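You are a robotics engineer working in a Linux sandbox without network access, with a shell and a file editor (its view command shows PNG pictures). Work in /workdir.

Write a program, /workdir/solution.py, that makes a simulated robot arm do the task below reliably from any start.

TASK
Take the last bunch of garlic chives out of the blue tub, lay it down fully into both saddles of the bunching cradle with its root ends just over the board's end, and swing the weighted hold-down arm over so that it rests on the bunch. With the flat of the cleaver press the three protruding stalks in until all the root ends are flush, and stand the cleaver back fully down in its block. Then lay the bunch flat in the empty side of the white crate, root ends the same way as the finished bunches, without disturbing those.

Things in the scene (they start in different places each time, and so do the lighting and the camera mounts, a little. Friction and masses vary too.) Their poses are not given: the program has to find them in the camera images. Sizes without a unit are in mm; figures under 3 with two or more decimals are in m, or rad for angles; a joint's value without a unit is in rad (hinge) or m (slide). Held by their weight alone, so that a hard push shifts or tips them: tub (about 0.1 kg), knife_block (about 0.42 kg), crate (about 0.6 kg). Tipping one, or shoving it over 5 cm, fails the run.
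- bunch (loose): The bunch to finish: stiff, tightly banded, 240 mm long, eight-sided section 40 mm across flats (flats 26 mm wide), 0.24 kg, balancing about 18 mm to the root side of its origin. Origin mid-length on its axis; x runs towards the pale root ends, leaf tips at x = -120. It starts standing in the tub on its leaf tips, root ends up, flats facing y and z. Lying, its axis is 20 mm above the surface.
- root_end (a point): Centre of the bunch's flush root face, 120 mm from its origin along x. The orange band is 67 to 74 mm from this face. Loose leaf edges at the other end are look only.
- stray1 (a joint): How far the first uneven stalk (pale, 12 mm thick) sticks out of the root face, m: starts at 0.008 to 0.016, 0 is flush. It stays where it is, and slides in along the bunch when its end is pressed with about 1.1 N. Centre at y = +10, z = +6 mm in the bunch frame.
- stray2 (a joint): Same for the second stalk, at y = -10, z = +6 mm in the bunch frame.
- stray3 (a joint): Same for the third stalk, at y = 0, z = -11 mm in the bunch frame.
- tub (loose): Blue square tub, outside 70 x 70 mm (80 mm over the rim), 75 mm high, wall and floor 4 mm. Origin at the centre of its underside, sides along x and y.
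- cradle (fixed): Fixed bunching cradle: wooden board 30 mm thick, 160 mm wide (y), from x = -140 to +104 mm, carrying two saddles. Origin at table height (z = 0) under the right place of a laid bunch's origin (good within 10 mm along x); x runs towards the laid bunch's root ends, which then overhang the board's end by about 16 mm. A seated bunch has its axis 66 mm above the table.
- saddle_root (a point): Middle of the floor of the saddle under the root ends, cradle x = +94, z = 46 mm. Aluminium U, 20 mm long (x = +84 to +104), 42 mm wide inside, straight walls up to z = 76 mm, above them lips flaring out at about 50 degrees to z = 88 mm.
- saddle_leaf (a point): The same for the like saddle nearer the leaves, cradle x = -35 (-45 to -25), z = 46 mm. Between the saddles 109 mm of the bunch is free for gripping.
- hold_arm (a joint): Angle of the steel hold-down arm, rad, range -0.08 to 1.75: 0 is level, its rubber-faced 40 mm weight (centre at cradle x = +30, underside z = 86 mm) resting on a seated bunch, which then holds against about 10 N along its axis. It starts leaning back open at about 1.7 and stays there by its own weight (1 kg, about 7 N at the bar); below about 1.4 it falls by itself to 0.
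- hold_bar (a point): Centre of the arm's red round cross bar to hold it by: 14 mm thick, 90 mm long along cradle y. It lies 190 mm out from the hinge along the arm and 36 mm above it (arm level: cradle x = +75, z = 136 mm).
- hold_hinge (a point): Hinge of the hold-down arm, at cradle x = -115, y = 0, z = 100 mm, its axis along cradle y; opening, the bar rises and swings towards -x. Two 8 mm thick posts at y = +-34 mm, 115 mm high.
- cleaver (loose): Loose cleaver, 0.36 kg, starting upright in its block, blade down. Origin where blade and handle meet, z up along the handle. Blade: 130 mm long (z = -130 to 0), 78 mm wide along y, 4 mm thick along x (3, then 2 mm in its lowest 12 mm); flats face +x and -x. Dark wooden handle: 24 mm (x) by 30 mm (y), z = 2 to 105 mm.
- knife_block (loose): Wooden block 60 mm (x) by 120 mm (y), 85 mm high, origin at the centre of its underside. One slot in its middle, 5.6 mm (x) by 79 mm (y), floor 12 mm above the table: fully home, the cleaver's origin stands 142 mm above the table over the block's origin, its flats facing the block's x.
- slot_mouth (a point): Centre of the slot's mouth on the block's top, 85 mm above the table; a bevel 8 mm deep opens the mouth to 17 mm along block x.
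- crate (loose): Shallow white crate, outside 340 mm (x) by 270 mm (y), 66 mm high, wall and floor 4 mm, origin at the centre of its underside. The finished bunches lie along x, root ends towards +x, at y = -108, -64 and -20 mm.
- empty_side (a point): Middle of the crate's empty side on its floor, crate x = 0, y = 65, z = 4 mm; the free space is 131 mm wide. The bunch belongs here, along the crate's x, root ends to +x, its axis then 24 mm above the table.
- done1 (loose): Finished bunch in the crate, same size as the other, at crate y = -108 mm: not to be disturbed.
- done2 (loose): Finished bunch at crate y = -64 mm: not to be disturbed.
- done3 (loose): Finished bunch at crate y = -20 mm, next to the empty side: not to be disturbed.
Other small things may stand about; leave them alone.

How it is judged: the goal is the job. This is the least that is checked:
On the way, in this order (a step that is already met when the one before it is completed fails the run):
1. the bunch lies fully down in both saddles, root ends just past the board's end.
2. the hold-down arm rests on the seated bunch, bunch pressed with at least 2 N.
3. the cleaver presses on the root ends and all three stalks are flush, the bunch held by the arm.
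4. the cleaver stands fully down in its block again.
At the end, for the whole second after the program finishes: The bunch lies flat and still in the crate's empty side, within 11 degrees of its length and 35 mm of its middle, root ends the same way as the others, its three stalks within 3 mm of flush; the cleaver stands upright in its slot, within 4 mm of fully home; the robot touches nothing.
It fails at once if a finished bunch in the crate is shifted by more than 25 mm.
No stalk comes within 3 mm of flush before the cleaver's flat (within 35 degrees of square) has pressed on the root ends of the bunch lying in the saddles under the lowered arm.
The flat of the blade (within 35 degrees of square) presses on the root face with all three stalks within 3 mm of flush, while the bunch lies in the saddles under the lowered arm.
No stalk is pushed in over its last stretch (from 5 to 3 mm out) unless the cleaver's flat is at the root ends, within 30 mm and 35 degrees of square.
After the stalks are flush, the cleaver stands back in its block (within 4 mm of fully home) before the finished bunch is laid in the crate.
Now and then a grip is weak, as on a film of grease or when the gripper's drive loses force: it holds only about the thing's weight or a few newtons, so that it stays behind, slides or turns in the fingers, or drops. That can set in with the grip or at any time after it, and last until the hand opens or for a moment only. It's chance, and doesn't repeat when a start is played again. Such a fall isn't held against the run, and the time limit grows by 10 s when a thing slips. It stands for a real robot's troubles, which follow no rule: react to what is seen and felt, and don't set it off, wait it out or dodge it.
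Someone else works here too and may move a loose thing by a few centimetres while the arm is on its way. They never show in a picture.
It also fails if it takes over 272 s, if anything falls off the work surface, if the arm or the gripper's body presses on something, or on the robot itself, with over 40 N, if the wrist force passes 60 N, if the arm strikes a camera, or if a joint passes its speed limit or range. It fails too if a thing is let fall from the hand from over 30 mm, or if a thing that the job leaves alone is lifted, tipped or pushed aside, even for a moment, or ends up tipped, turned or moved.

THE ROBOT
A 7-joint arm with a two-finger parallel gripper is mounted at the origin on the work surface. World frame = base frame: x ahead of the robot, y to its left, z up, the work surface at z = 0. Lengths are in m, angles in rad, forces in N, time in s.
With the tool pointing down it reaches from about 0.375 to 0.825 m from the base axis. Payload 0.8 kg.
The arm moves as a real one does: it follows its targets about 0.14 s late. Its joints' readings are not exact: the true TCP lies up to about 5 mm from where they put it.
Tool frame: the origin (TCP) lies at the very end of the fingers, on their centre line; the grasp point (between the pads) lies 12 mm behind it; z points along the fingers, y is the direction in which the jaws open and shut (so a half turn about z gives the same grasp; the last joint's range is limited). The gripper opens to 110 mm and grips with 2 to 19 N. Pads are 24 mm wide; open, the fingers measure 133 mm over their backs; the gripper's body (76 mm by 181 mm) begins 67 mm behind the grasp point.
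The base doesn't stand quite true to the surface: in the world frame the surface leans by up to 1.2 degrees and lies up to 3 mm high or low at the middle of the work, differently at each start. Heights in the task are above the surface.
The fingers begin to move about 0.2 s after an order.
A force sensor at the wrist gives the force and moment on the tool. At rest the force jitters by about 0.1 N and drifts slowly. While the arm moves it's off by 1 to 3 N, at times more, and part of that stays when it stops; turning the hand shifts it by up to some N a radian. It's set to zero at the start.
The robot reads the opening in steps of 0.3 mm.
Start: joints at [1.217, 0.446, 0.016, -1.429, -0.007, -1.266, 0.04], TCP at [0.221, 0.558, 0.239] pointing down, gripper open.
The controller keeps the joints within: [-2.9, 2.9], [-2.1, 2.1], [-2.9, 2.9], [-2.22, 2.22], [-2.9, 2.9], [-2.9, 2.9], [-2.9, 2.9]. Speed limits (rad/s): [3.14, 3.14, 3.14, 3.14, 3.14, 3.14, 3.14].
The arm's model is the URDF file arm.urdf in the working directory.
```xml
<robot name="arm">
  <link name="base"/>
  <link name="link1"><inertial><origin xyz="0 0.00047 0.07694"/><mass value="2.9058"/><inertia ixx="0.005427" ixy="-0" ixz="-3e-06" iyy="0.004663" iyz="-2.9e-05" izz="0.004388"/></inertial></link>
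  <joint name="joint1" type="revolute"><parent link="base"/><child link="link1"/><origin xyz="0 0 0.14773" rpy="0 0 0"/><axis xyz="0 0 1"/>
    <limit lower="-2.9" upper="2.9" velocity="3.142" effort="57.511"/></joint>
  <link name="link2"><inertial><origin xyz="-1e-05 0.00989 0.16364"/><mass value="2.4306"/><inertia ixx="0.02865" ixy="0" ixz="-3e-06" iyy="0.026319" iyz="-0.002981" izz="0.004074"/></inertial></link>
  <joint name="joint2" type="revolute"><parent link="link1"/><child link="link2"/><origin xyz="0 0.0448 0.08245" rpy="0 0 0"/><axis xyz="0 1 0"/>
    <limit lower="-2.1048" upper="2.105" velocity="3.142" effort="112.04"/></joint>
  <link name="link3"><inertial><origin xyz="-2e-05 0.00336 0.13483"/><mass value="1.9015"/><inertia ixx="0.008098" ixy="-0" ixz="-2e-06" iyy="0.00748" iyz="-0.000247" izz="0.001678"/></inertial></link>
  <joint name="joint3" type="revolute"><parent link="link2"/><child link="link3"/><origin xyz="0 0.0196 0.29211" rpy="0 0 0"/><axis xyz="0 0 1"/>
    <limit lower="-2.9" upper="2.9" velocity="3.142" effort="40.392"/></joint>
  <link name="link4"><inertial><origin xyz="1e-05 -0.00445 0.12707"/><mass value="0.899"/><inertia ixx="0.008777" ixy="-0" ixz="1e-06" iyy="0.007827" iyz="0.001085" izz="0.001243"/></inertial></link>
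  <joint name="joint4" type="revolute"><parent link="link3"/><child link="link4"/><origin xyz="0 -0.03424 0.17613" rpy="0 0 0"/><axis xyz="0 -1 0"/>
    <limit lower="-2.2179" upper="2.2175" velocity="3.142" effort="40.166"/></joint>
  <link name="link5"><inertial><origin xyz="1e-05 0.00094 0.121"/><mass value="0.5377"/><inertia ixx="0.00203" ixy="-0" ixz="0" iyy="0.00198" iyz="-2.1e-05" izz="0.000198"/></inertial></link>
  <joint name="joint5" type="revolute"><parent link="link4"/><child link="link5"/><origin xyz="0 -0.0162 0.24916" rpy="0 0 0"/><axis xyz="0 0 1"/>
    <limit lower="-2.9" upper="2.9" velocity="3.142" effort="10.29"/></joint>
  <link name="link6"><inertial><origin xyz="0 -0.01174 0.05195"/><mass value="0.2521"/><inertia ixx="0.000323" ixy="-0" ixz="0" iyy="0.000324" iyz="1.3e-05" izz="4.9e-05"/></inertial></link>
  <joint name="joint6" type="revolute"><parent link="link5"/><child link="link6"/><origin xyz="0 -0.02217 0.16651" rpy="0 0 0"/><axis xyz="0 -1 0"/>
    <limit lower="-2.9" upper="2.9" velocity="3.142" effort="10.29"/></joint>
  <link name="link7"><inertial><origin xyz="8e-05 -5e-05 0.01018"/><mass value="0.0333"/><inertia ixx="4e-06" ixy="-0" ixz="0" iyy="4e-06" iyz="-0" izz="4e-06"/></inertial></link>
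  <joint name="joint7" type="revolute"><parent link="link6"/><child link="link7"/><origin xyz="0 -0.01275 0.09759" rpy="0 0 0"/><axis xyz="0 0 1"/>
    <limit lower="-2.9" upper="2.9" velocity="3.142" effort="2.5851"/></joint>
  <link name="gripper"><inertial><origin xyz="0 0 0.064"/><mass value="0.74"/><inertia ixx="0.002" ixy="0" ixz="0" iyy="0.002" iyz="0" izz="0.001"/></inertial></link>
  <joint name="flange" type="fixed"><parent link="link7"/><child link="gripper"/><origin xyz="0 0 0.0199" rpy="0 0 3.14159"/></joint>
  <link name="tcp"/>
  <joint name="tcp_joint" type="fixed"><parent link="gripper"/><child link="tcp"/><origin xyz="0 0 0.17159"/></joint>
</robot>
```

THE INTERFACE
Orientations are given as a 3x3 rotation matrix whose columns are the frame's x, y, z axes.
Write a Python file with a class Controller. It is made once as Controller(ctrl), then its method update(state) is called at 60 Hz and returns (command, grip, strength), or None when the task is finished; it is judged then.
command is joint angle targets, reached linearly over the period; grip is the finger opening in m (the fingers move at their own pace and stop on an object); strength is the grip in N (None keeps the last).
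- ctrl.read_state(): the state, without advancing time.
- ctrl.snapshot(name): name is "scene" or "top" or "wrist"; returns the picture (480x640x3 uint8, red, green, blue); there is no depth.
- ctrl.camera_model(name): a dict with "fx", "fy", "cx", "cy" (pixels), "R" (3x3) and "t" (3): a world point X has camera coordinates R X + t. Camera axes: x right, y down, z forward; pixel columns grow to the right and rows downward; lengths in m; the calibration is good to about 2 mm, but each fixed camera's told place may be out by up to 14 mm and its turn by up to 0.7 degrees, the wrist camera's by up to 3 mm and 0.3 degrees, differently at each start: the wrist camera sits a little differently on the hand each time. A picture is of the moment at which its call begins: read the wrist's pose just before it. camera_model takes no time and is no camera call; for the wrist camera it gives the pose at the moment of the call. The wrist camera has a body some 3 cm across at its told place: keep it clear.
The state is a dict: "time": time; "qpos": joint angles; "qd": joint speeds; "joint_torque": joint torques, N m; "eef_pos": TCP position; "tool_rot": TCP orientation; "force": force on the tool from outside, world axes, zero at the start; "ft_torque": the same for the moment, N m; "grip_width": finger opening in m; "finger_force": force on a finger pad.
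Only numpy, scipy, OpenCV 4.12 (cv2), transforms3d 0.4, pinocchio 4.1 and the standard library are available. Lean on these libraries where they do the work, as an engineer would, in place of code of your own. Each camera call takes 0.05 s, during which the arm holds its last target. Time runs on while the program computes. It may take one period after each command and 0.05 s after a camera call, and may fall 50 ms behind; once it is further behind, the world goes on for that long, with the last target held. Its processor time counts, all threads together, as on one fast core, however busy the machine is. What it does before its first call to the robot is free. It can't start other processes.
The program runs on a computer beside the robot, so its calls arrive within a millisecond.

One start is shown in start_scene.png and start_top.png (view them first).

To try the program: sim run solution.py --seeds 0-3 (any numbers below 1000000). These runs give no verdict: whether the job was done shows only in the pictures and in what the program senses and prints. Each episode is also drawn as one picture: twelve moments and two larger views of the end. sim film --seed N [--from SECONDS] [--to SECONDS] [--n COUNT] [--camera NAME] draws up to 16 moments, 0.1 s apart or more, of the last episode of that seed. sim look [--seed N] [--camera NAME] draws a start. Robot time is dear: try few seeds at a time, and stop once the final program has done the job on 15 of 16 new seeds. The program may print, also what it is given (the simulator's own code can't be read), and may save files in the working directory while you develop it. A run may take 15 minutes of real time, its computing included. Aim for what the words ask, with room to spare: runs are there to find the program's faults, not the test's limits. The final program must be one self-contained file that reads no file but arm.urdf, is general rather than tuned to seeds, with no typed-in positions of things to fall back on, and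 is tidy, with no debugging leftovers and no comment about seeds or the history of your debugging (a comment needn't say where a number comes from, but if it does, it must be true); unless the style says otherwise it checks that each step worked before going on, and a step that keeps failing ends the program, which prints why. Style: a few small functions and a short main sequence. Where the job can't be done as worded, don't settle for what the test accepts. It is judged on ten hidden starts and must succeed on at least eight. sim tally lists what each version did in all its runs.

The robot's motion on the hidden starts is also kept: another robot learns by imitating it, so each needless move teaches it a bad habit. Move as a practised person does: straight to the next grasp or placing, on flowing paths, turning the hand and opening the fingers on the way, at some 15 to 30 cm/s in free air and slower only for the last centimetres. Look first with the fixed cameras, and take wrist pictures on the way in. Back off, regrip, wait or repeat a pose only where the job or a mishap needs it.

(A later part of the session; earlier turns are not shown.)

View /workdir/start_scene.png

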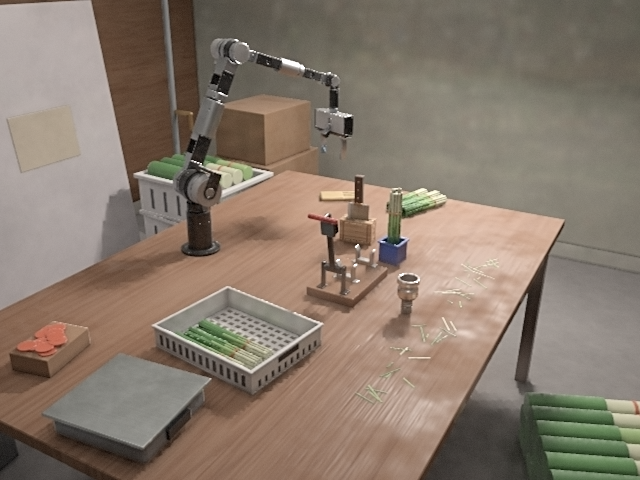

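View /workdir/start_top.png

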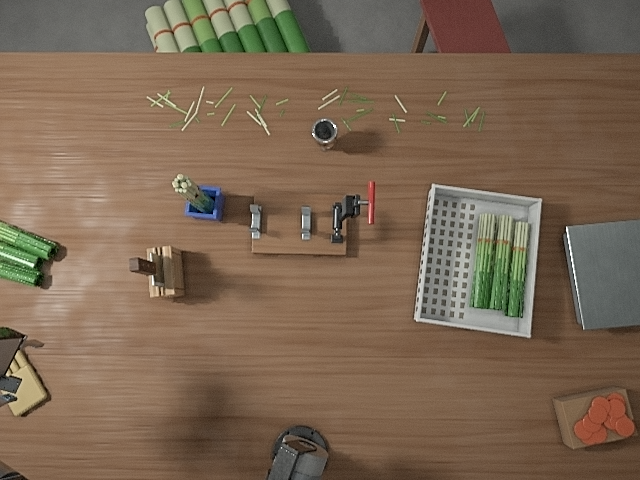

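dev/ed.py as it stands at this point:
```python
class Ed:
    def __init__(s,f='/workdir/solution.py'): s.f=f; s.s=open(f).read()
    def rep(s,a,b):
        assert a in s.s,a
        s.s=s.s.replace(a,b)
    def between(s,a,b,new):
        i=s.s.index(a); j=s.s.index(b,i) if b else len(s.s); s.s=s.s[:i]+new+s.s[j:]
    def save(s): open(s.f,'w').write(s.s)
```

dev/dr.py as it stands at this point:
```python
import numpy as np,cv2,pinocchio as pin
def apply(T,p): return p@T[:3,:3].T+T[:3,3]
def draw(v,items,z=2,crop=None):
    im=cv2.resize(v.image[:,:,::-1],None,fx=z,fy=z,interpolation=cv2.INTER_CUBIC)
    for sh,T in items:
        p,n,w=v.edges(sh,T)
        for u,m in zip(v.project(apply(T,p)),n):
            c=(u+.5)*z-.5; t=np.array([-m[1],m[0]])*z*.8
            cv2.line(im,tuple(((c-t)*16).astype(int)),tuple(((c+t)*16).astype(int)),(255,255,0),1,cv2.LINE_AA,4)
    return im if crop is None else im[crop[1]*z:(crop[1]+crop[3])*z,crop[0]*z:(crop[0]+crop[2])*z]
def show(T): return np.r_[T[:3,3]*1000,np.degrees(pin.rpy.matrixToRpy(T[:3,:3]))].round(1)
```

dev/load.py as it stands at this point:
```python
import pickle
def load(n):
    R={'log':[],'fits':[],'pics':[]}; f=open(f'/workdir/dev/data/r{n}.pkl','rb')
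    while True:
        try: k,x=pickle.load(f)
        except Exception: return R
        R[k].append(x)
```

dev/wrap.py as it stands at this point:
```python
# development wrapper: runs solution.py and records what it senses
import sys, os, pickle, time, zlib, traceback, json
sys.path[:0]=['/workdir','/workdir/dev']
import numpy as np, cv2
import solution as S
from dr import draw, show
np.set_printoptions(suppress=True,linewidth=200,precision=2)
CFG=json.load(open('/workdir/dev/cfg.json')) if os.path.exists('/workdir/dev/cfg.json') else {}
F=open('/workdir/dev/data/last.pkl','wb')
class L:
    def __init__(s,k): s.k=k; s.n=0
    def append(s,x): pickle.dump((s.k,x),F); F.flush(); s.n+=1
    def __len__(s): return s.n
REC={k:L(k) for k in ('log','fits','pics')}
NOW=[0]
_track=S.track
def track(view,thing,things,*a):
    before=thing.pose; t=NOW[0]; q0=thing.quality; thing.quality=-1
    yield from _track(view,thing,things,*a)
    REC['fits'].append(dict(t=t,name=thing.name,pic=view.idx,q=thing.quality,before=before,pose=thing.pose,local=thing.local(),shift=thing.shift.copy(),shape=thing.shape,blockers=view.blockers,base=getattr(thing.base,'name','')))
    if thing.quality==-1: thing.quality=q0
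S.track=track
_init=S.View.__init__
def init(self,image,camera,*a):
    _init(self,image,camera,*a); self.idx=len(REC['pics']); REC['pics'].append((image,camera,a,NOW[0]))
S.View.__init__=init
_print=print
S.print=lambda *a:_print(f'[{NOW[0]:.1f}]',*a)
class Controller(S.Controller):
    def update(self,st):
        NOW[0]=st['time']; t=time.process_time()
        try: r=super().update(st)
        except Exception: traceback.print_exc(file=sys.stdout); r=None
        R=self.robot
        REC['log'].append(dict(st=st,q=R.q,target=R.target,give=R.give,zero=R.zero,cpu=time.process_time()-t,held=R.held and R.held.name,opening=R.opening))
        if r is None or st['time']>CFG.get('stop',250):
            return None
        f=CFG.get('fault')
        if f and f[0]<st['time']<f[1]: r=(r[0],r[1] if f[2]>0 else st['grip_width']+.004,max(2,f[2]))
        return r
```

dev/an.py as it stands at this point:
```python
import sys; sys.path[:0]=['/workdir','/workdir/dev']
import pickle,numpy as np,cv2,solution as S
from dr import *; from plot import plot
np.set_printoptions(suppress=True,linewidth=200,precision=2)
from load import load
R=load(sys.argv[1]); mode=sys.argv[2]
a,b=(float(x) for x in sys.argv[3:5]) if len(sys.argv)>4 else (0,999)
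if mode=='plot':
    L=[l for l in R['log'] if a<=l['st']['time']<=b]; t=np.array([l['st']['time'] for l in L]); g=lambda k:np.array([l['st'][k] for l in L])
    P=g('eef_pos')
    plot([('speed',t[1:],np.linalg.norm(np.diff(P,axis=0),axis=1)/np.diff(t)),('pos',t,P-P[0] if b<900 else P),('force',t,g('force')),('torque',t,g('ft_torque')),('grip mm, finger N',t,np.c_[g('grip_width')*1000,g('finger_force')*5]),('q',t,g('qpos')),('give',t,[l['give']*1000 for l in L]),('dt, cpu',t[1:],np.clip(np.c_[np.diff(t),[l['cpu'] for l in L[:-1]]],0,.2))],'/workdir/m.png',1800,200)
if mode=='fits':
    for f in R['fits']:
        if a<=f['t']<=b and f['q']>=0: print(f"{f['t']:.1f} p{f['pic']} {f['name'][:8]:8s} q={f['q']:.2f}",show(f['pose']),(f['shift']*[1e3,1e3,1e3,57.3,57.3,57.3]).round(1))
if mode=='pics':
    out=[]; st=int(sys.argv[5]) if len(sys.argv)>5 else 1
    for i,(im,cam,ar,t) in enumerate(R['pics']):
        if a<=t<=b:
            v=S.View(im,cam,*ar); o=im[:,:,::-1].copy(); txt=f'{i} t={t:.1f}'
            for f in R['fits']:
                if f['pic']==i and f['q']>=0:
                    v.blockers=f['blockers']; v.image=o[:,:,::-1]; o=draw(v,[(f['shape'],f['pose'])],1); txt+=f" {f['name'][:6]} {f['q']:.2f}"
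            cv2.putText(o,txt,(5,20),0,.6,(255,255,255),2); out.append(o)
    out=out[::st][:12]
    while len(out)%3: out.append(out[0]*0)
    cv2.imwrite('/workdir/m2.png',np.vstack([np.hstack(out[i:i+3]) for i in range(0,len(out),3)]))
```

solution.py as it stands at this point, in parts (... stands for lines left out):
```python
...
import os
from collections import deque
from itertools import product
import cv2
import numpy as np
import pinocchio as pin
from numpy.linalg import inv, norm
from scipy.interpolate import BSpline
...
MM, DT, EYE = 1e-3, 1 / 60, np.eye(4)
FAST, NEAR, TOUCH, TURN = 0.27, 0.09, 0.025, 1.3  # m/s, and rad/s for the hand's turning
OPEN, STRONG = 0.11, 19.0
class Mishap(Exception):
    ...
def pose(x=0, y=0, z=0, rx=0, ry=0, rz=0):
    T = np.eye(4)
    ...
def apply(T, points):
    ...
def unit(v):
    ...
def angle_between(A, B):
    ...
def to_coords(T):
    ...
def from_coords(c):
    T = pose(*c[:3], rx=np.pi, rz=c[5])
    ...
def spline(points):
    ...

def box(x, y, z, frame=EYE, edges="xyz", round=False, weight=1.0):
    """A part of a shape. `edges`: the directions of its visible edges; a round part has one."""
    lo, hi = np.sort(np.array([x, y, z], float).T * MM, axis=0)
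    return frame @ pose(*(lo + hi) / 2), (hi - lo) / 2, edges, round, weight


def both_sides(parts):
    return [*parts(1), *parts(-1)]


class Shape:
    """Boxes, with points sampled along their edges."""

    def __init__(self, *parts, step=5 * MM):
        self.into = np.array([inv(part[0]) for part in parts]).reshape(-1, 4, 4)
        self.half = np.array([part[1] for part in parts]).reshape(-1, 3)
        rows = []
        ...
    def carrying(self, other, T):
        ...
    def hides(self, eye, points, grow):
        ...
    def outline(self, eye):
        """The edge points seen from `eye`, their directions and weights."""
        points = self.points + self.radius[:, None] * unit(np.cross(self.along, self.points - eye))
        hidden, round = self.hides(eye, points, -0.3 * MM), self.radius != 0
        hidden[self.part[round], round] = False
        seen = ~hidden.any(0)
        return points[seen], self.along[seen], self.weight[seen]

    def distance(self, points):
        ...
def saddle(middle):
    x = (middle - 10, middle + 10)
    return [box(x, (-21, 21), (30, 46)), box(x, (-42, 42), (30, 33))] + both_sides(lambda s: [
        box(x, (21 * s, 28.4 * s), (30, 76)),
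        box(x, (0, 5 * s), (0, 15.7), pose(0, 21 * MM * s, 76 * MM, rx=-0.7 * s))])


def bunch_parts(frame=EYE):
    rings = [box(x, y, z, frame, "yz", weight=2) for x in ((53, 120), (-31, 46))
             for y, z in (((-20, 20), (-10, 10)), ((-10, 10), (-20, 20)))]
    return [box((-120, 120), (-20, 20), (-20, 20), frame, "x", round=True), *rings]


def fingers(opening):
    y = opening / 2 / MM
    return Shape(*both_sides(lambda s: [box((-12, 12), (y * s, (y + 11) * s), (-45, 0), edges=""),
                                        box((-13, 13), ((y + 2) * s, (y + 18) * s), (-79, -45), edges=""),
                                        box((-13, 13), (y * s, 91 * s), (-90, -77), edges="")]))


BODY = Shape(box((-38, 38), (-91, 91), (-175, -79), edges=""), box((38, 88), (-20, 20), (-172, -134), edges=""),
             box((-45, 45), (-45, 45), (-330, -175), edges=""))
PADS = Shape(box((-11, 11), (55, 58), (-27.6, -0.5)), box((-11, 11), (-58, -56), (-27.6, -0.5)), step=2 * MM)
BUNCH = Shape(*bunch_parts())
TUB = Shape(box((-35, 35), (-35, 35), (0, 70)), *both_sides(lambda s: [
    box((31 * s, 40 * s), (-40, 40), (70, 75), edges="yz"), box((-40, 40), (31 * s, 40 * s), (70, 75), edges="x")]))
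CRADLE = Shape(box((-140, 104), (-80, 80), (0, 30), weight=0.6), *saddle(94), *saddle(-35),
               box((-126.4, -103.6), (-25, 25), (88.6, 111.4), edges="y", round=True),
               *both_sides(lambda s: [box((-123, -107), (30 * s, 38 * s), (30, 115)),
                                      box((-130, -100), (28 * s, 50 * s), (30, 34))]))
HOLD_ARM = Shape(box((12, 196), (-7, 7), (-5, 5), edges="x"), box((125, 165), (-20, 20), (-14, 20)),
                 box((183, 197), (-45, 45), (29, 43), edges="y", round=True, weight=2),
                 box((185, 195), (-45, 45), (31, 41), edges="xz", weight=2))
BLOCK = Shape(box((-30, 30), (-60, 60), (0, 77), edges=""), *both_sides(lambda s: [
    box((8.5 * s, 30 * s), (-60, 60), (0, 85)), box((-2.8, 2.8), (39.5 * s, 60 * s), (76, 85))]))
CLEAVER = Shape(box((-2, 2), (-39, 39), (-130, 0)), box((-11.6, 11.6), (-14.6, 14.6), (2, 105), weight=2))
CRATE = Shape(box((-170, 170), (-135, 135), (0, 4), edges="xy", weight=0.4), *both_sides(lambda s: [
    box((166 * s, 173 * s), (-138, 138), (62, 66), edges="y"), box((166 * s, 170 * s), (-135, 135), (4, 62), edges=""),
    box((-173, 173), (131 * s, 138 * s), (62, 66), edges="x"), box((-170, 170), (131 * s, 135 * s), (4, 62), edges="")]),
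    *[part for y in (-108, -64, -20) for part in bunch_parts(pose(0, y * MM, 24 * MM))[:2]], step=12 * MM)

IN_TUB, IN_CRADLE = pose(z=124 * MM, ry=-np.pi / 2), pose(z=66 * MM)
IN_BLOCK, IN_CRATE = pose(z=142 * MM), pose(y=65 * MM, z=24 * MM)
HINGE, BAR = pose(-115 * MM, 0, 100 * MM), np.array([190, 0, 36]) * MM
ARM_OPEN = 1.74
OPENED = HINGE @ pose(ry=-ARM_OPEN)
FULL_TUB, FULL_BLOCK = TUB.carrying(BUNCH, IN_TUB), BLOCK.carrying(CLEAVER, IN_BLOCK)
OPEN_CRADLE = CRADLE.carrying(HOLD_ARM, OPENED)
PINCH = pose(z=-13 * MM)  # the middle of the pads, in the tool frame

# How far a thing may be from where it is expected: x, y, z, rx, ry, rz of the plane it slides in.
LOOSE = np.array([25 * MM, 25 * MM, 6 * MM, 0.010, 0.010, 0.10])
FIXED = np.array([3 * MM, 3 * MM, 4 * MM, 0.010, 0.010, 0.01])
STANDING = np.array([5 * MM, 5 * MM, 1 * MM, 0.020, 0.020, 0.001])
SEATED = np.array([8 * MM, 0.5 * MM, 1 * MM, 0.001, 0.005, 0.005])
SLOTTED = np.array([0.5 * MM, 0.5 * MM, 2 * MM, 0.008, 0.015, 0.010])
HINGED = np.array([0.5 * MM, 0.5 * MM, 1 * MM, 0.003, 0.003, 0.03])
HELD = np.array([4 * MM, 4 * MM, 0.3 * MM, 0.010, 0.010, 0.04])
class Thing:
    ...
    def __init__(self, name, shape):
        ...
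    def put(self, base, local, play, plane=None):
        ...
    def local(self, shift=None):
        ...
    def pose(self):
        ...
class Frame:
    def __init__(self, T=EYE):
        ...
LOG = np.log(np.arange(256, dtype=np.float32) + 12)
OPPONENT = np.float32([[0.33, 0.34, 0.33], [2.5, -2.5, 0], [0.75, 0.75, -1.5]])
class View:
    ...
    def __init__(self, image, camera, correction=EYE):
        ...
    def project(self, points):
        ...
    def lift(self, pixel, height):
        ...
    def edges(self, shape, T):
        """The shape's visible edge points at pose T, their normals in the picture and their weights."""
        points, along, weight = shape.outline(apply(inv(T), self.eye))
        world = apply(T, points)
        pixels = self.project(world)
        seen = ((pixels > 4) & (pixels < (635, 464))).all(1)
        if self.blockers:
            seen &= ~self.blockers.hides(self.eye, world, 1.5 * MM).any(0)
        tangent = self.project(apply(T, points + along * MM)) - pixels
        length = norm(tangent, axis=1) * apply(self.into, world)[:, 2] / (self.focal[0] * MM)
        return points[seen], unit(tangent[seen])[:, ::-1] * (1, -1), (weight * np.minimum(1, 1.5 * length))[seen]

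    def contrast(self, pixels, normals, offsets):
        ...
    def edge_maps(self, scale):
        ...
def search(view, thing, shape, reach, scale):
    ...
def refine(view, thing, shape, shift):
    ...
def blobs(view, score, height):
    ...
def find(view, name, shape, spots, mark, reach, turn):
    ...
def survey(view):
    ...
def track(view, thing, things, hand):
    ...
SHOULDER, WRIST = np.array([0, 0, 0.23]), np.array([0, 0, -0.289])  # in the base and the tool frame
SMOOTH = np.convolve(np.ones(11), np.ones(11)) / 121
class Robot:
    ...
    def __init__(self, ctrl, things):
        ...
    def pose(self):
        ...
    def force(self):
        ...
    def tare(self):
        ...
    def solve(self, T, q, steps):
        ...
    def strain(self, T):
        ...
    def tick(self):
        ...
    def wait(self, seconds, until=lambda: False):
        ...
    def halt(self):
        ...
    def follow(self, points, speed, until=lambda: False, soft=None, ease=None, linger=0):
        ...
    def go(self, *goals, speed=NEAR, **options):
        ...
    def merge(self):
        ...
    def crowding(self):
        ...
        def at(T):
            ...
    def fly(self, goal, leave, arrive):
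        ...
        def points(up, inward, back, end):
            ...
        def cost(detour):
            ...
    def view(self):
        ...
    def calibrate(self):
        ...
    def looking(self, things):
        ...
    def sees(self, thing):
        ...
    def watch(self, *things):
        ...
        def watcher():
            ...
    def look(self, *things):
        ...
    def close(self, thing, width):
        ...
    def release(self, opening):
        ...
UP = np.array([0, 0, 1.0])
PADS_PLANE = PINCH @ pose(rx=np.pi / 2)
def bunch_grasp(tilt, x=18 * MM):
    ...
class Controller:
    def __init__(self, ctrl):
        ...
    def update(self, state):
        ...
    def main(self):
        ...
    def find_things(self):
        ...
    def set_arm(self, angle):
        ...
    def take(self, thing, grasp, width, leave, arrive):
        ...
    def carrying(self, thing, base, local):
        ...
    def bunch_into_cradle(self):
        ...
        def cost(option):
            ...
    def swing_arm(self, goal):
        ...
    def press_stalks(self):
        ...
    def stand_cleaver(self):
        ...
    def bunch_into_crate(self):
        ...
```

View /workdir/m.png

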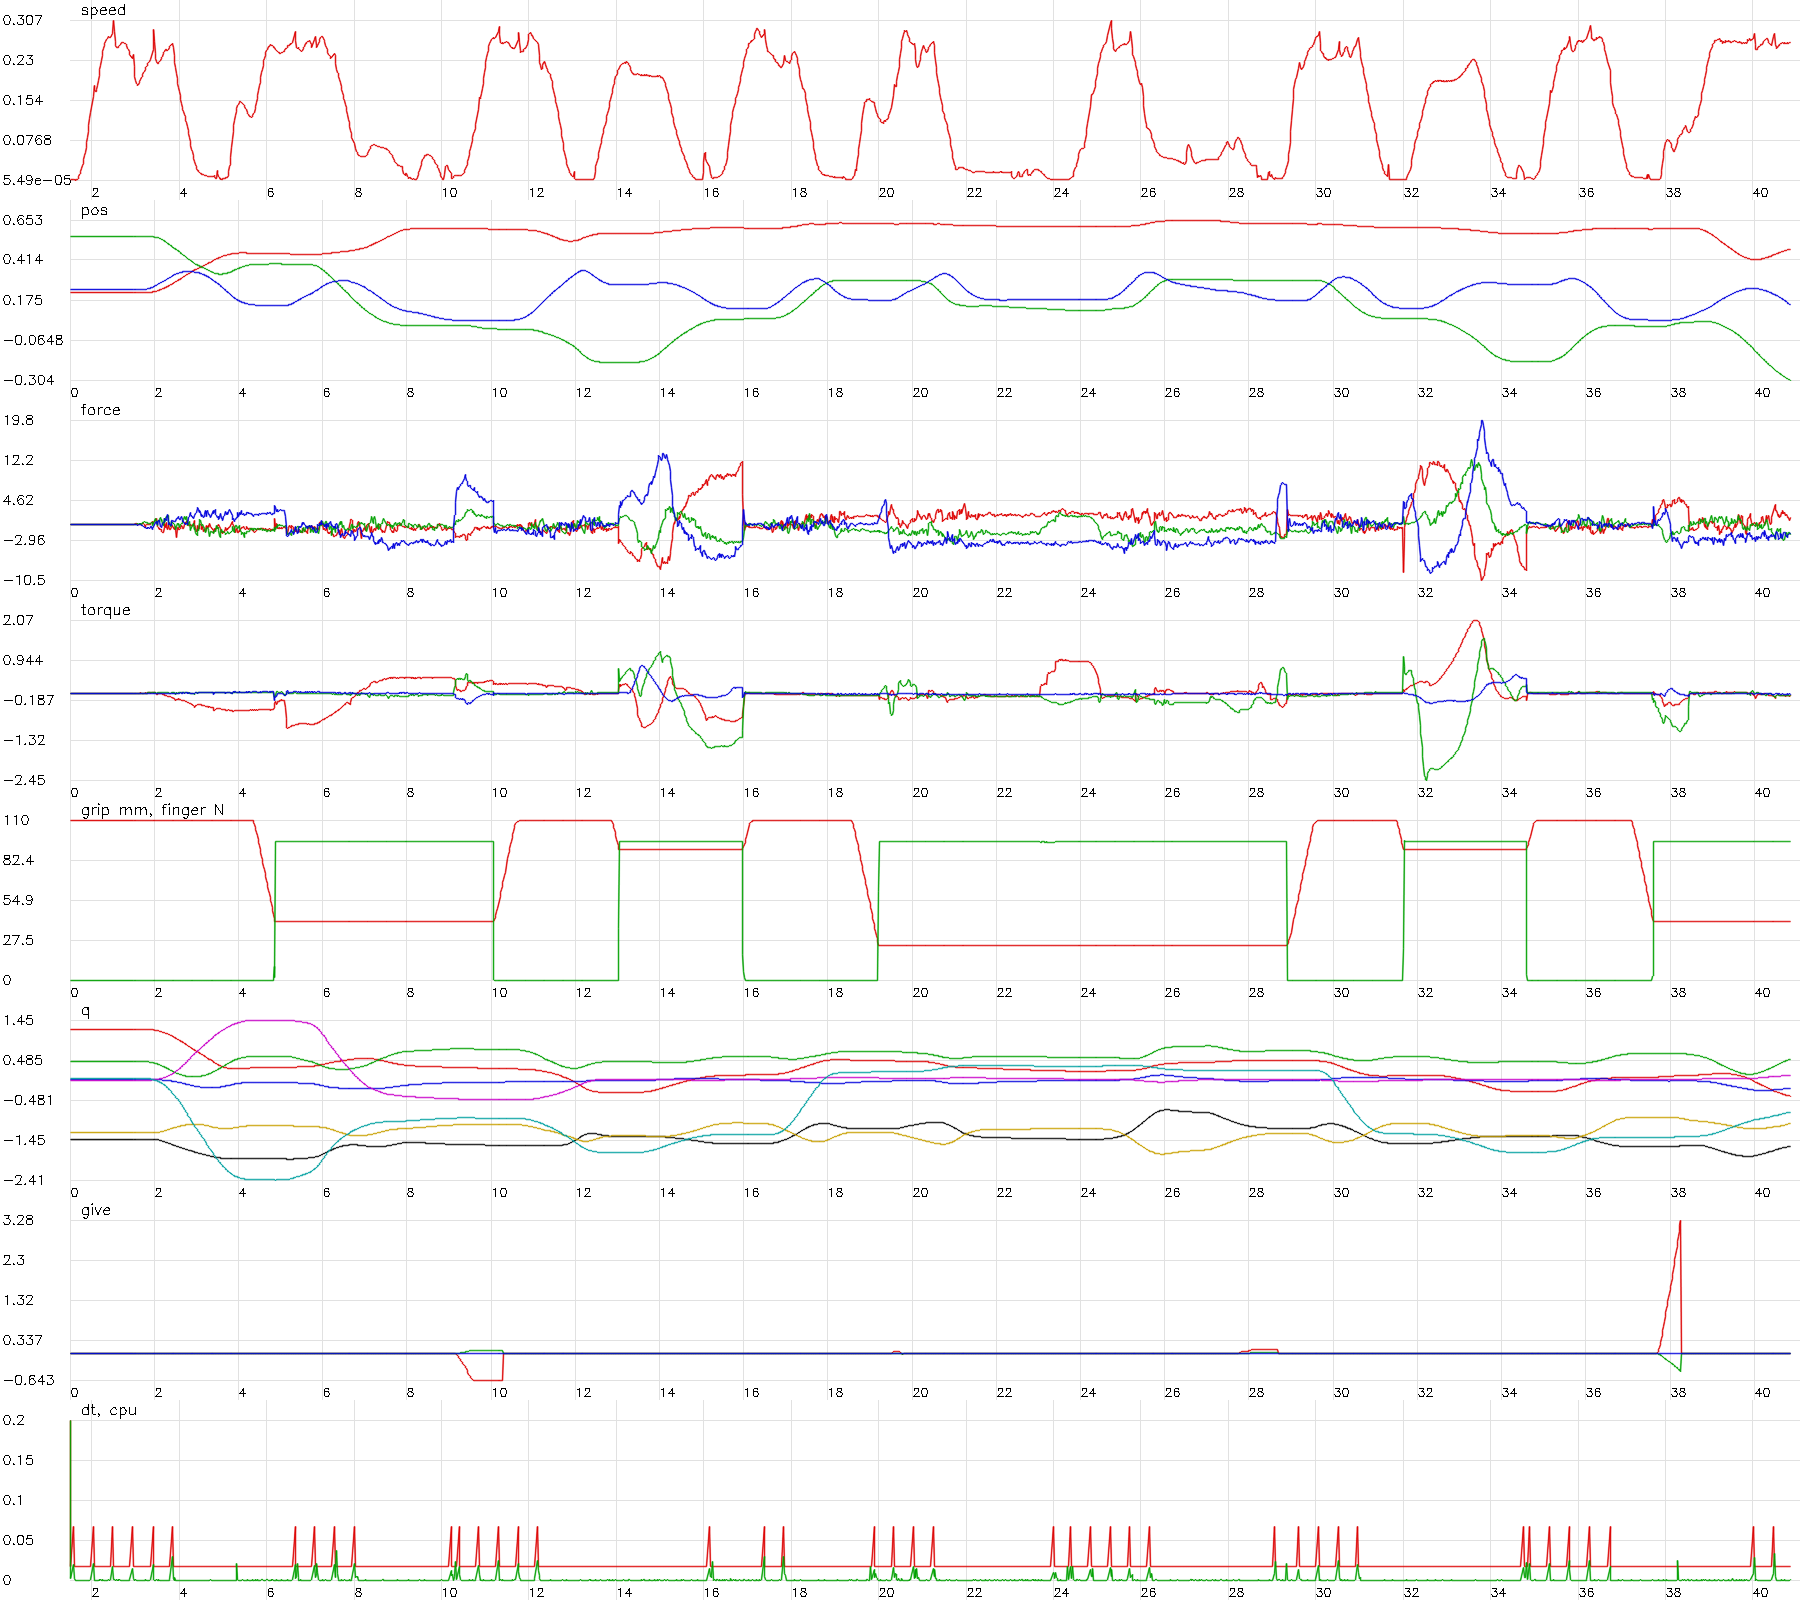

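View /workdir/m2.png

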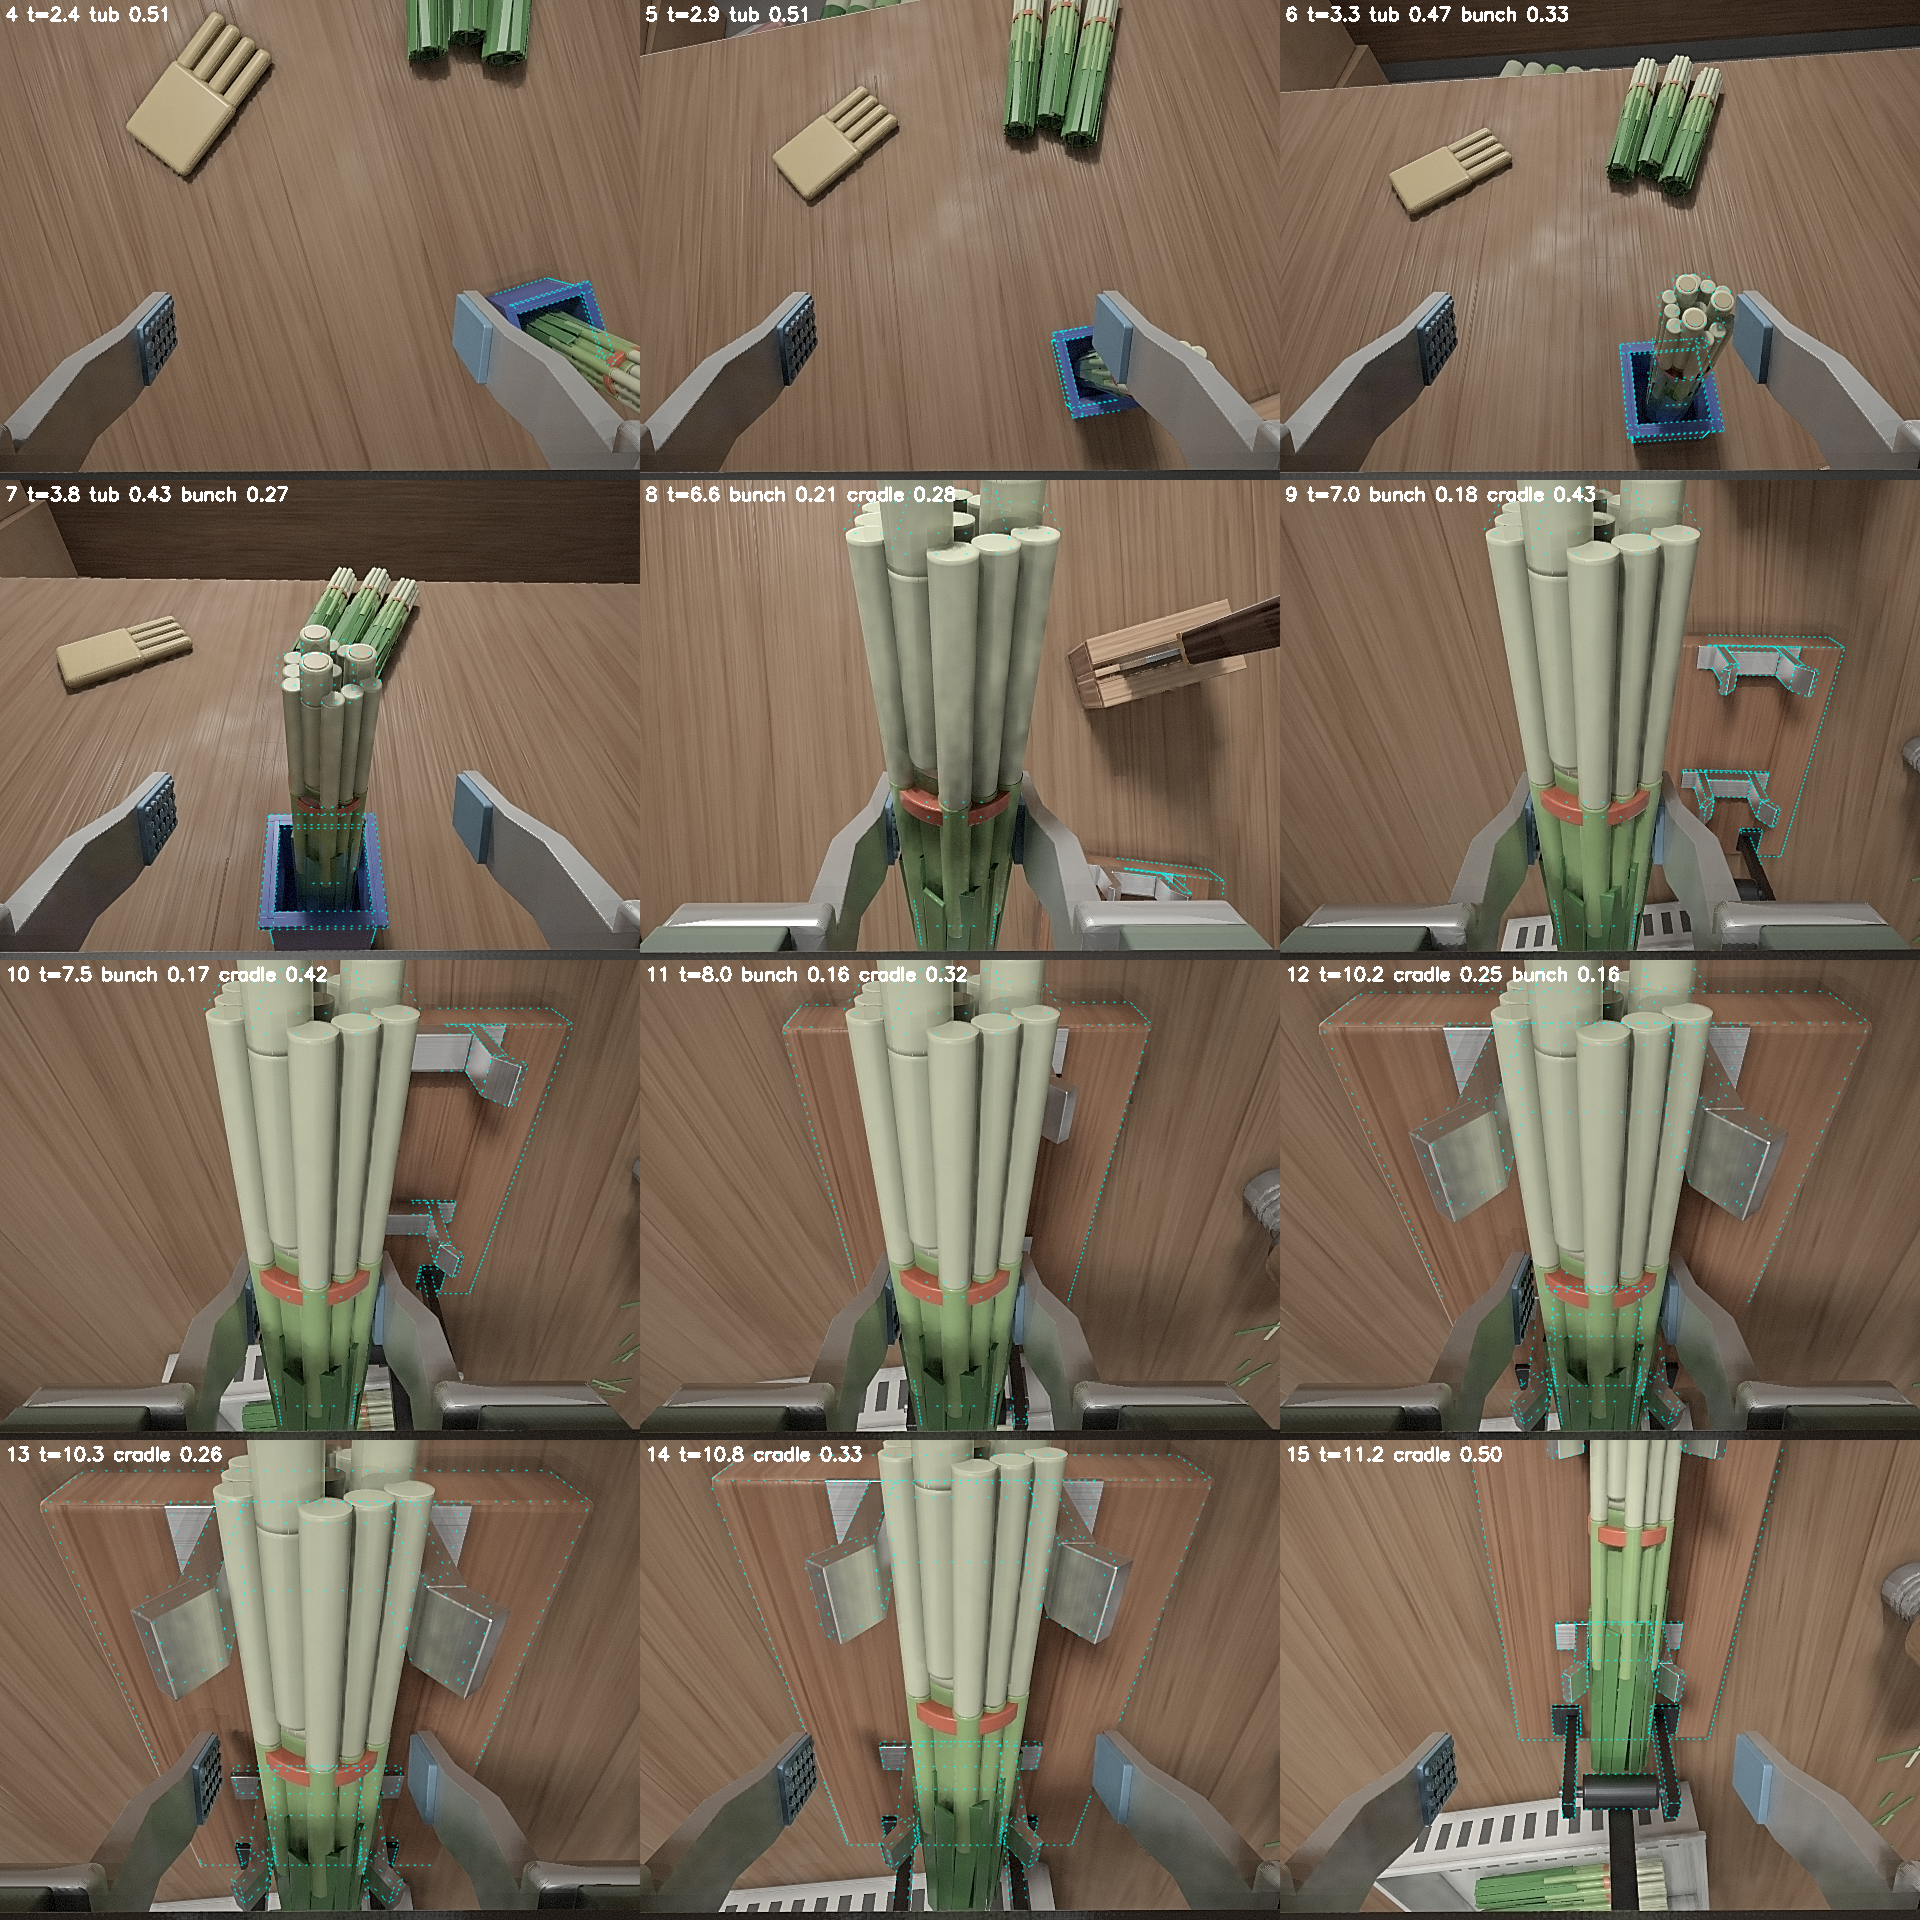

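```bash
cd /workdir; python3 - <<'E'
import sys; sys.path.insert(0,'dev')
from ed import Ed
e=Ed()
e.between("def box(","def both_sides",'''def box(x, y, z, frame=EYE, edges="xyz", weight=1.0, rings=None):
    """A part of a shape; `edges` names the directions of its visible edges."""
    lo, hi = np.sort(np.array([x, y, z], float).T * MM, axis=0)
    return frame @ pose(*(lo + hi) / 2), (hi - lo) / 2, edges, weight, rings


def rod(length, radius, frame, rings, weight=1.0):
    """A round part along the frame's x, with visible rings at some places."""
    return box((-length / 2, length / 2), (-radius, radius), (-radius, radius), frame, "", weight, rings)


''')
e.between("class Shape:","    def hides",'''def edge_samples(half, edges, weight, rings, step):
    """Rows of: point, edge direction, way it faces (zero: any), distance to a rod's outline, weight."""
    def places(a):
        count = max(1, int(2 * half[a] / step + 0.5))
        return half[a] * ((2 * np.arange(count) + 1) / count - 1)
    for a in map("xyz".index, edges):
        for t, i, j in product(places(a), (-1, 1), (-1, 1)):
            point = np.roll((t, i * half[a - 2], j * half[a - 1]), a)
            yield *point, *EYE[a, :3], 0, 0, 0, 0, weight * min(1, 2 * half[a] / step)
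    if rings is not None:
        for t, side in product(places(0), (-1, 1)):
            yield t, 0, 0, 1, 0, 0, 0, 0, 0, side * half[1], weight
        for x, a in product(np.array(rings) * MM, np.arange(0, 2 * np.pi, step / 2 / half[1])):
            c, s, end = np.cos(a), np.sin(a), np.sign(x) * np.isclose(abs(x), half[0])
            yield x, c * half[1], s * half[1], 0, -s, c, end, c, s, 0, weight * 1.5


class Shape:
    """Boxes and rods, with points sampled along their edges."""

    def __init__(self, *parts, step=5 * MM):
        self.into = np.array([inv(part[0]) for part in parts]).reshape(-1, 4, 4)
        self.half = np.array([part[1] for part in parts]).reshape(-1, 3)
        rows = np.array([[*apply(frame, np.array(row[:3])), *frame[:3, :3] @ row[3:6], *frame[:3, :3] @ row[6:9],
                          *row[9:], index if rest[-1] is not None else -1]
                         for index, (frame, *rest) in enumerate(parts)
                         for row in edge_samples(*rest, step)]).reshape(-1, 12)
        self.points, self.along, self.facing = rows[:, :3], rows[:, 3:6], rows[:, 6:9]
        self.radius, self.weight, self.rod = rows[:, 9], rows[:, 10], rows[:, 11].astype(int)

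    def carrying(self, other, T):
        """This shape joined with another that stands at T."""
        both, turn = Shape(), T[:3, :3].T
        added = dict(into=other.into @ inv(T), half=other.half, points=apply(T, other.points),
                     along=other.along @ turn, facing=other.facing @ turn, radius=other.radius,
                     weight=other.weight, rod=other.rod + len(self.half) * (other.rod >= 0))
        for field, values in added.items():
            setattr(both, field, np.concatenate([getattr(self, field), values]))
        return both

''')
e.between("        hidden, round = self","        return points[seen]",'''        hidden, round = self.hides(eye, points, -0.3 * MM), self.rod >= 0
        hidden[self.rod[round], round] = False
        seen = ~hidden.any(0) & ((self.facing * (eye - points)).sum(1) >= 0)
''')
e.between("def bunch_parts","def fingers","")
e.rep("BUNCH = Shape(*bunch_parts())","BUNCH = Shape(rod(240, 19.5, EYE, (120, 53, 46, -31)))")
e.rep('box((-126.4, -103.6), (-25, 25), (88.6, 111.4), edges="y", round=True),','rod(50, 11.4, pose(-115 * MM, 0, 100 * MM, rz=np.pi / 2), ()),')
e.between('                 box((183, 197)',"BLOCK =","                 rod(90, 7, pose(190 * MM, 0, 36 * MM, rz=np.pi / 2), (-45, 45), weight=2))\n")
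e.rep("*[part for y in (-108, -64, -20) for part in bunch_parts(pose(0, y * MM, 24 * MM))[:2]]","*[rod(240, 19.5, pose(0, y * MM, 24 * MM), (120, 50), 0.5) for y in (-108, -64, -20)]")
e.rep("ARM_OPEN = 1.74","ARM_OPEN = 1.75")
e.save()
e=Ed('dev/wrap.py')
e.rep("REC['pics'].append((image,camera,a,NOW[0]))","np.save(f'/workdir/dev/data/last/{self.idx}.npy',image); REC['pics'].append((None,camera,a,NOW[0]))")
e.rep("last.pkl","last/log.pkl")
e.rep("shape=thing.shape,blockers=view.blockers,","opening=HOLD[0],")
e.rep("NOW=[0]","NOW=[0];HOLD=[0]").rep if 0 else e.rep("NOW=[0]\n","NOW=[0];HOLD=[0]\n")
e.rep("opening=HOLD[0],","blockers=(view.blockers.into,view.blockers.half),")
e.save()
e=Ed('dev/an.py')
e.rep("v.blockers=f['blockers'];","v.blockers=S.Shape(); v.blockers.into,v.blockers.half=f['blockers'];").rep if 0 else None
e.s=open('dev/an.py').read()
e.rep("v.blockers=f['blockers'];","v.blockers=S.Shape(); v.blockers.into,v.blockers.half=f['blockers'];")
e.rep("f['shape']","SH[f['name']]")
e.rep("if mode=='plot'","SH={'tub':S.TUB,'cradle':S.CRADLE,'knife block':S.BLOCK,'crate':S.CRATE,'bunch':S.BUNCH,'cleaver':S.CLEAVER,'hold-down arm':S.HOLD_ARM}\nif mode=='plot'")
e.save()
E
cat > dev/t8.py <<'E'
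import sys; sys.path[:0]=['.','dev']
from solution import *; from dr import draw,show; from load import load
np.set_printoptions(suppress=True,linewidth=200,precision=2)
R=load(0); out=[]
for f in R['fits']:
    if f['name']=='bunch' and f['pic'] in (6,7,9,11,13,23,24):
        im,cam,a,t=R['pics'][f['pic']]; v=View(im,cam,*a); v.blockers=f['blockers']
        th=Thing('b',BUNCH); T=f['pose']
        th.put(Frame(),T,np.array([.01,.003,.003,.001,.04,.02]),T)
        sh=search(v,th,BUNCH,(.02,0,0),3)[1]; q,sh=refine(v,th,BUNCH,sh); print(f['pic'],q,sh*[1e3,1e3,1e3,57,57,57])
        out.append(draw(v,[(BUNCH,th.local(sh))],2,(170,0,300,480)))
cv2.imwrite('m.png',np.vstack([np.hstack(out[:3]),np.hstack(out[-3:])]))
E
python3 dev/t8.py
cat > dev/load2.py <<'E'
import pickle,numpy as np
def load(n):
    R={'log':[],'fits':[],'pics':[]}; f=open(f'/workdir/dev/data/r{n}/log.pkl','rb')
    while True:
        try: k,x=pickle.load(f)
        except Exception: return R
        if k=='pics': x=(np.load(f'/workdir/dev/data/r{n}/{len(R[k])}.npy',mmap_mode='r'),*x[1:])
        R[k].append(x)
E
cat > dev/run.sh <<'E'
#!/bin/bash
cd /workdir
for s in "$@"; do rm -rf dev/data/last dev/data/r$s; mkdir dev/data/last; sim run dev/wrap.py --seeds $s | grep -v '^1 run'; mv dev/data/last dev/data/r$s; done
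E
df -h /workdir | tail -1
```

View /workdir/m.png

```text
6 0.4364491313050849 [-0.17 -1.09  1.13 -0.    0.5   0.01]
7 0.35359666878239254 [-3.69  0.    1.15  0.    1.26 -0.1 ]
9 0.2048399747396473 [-12.15   1.09   0.77  -0.     0.31  -0.63]
11 0.16200608493729768 [-10.99  -0.64   0.92  -0.    -0.14   0.45]
23 0.44438752803460413 [-4.87  0.2   1.02 -0.    0.89  0.03]
24 0.394641437420495 [ 0.64  0.06  0.66 -0.   -0.11  0.32]
/dev/vda        252G  2.3G   79G   3% /
```

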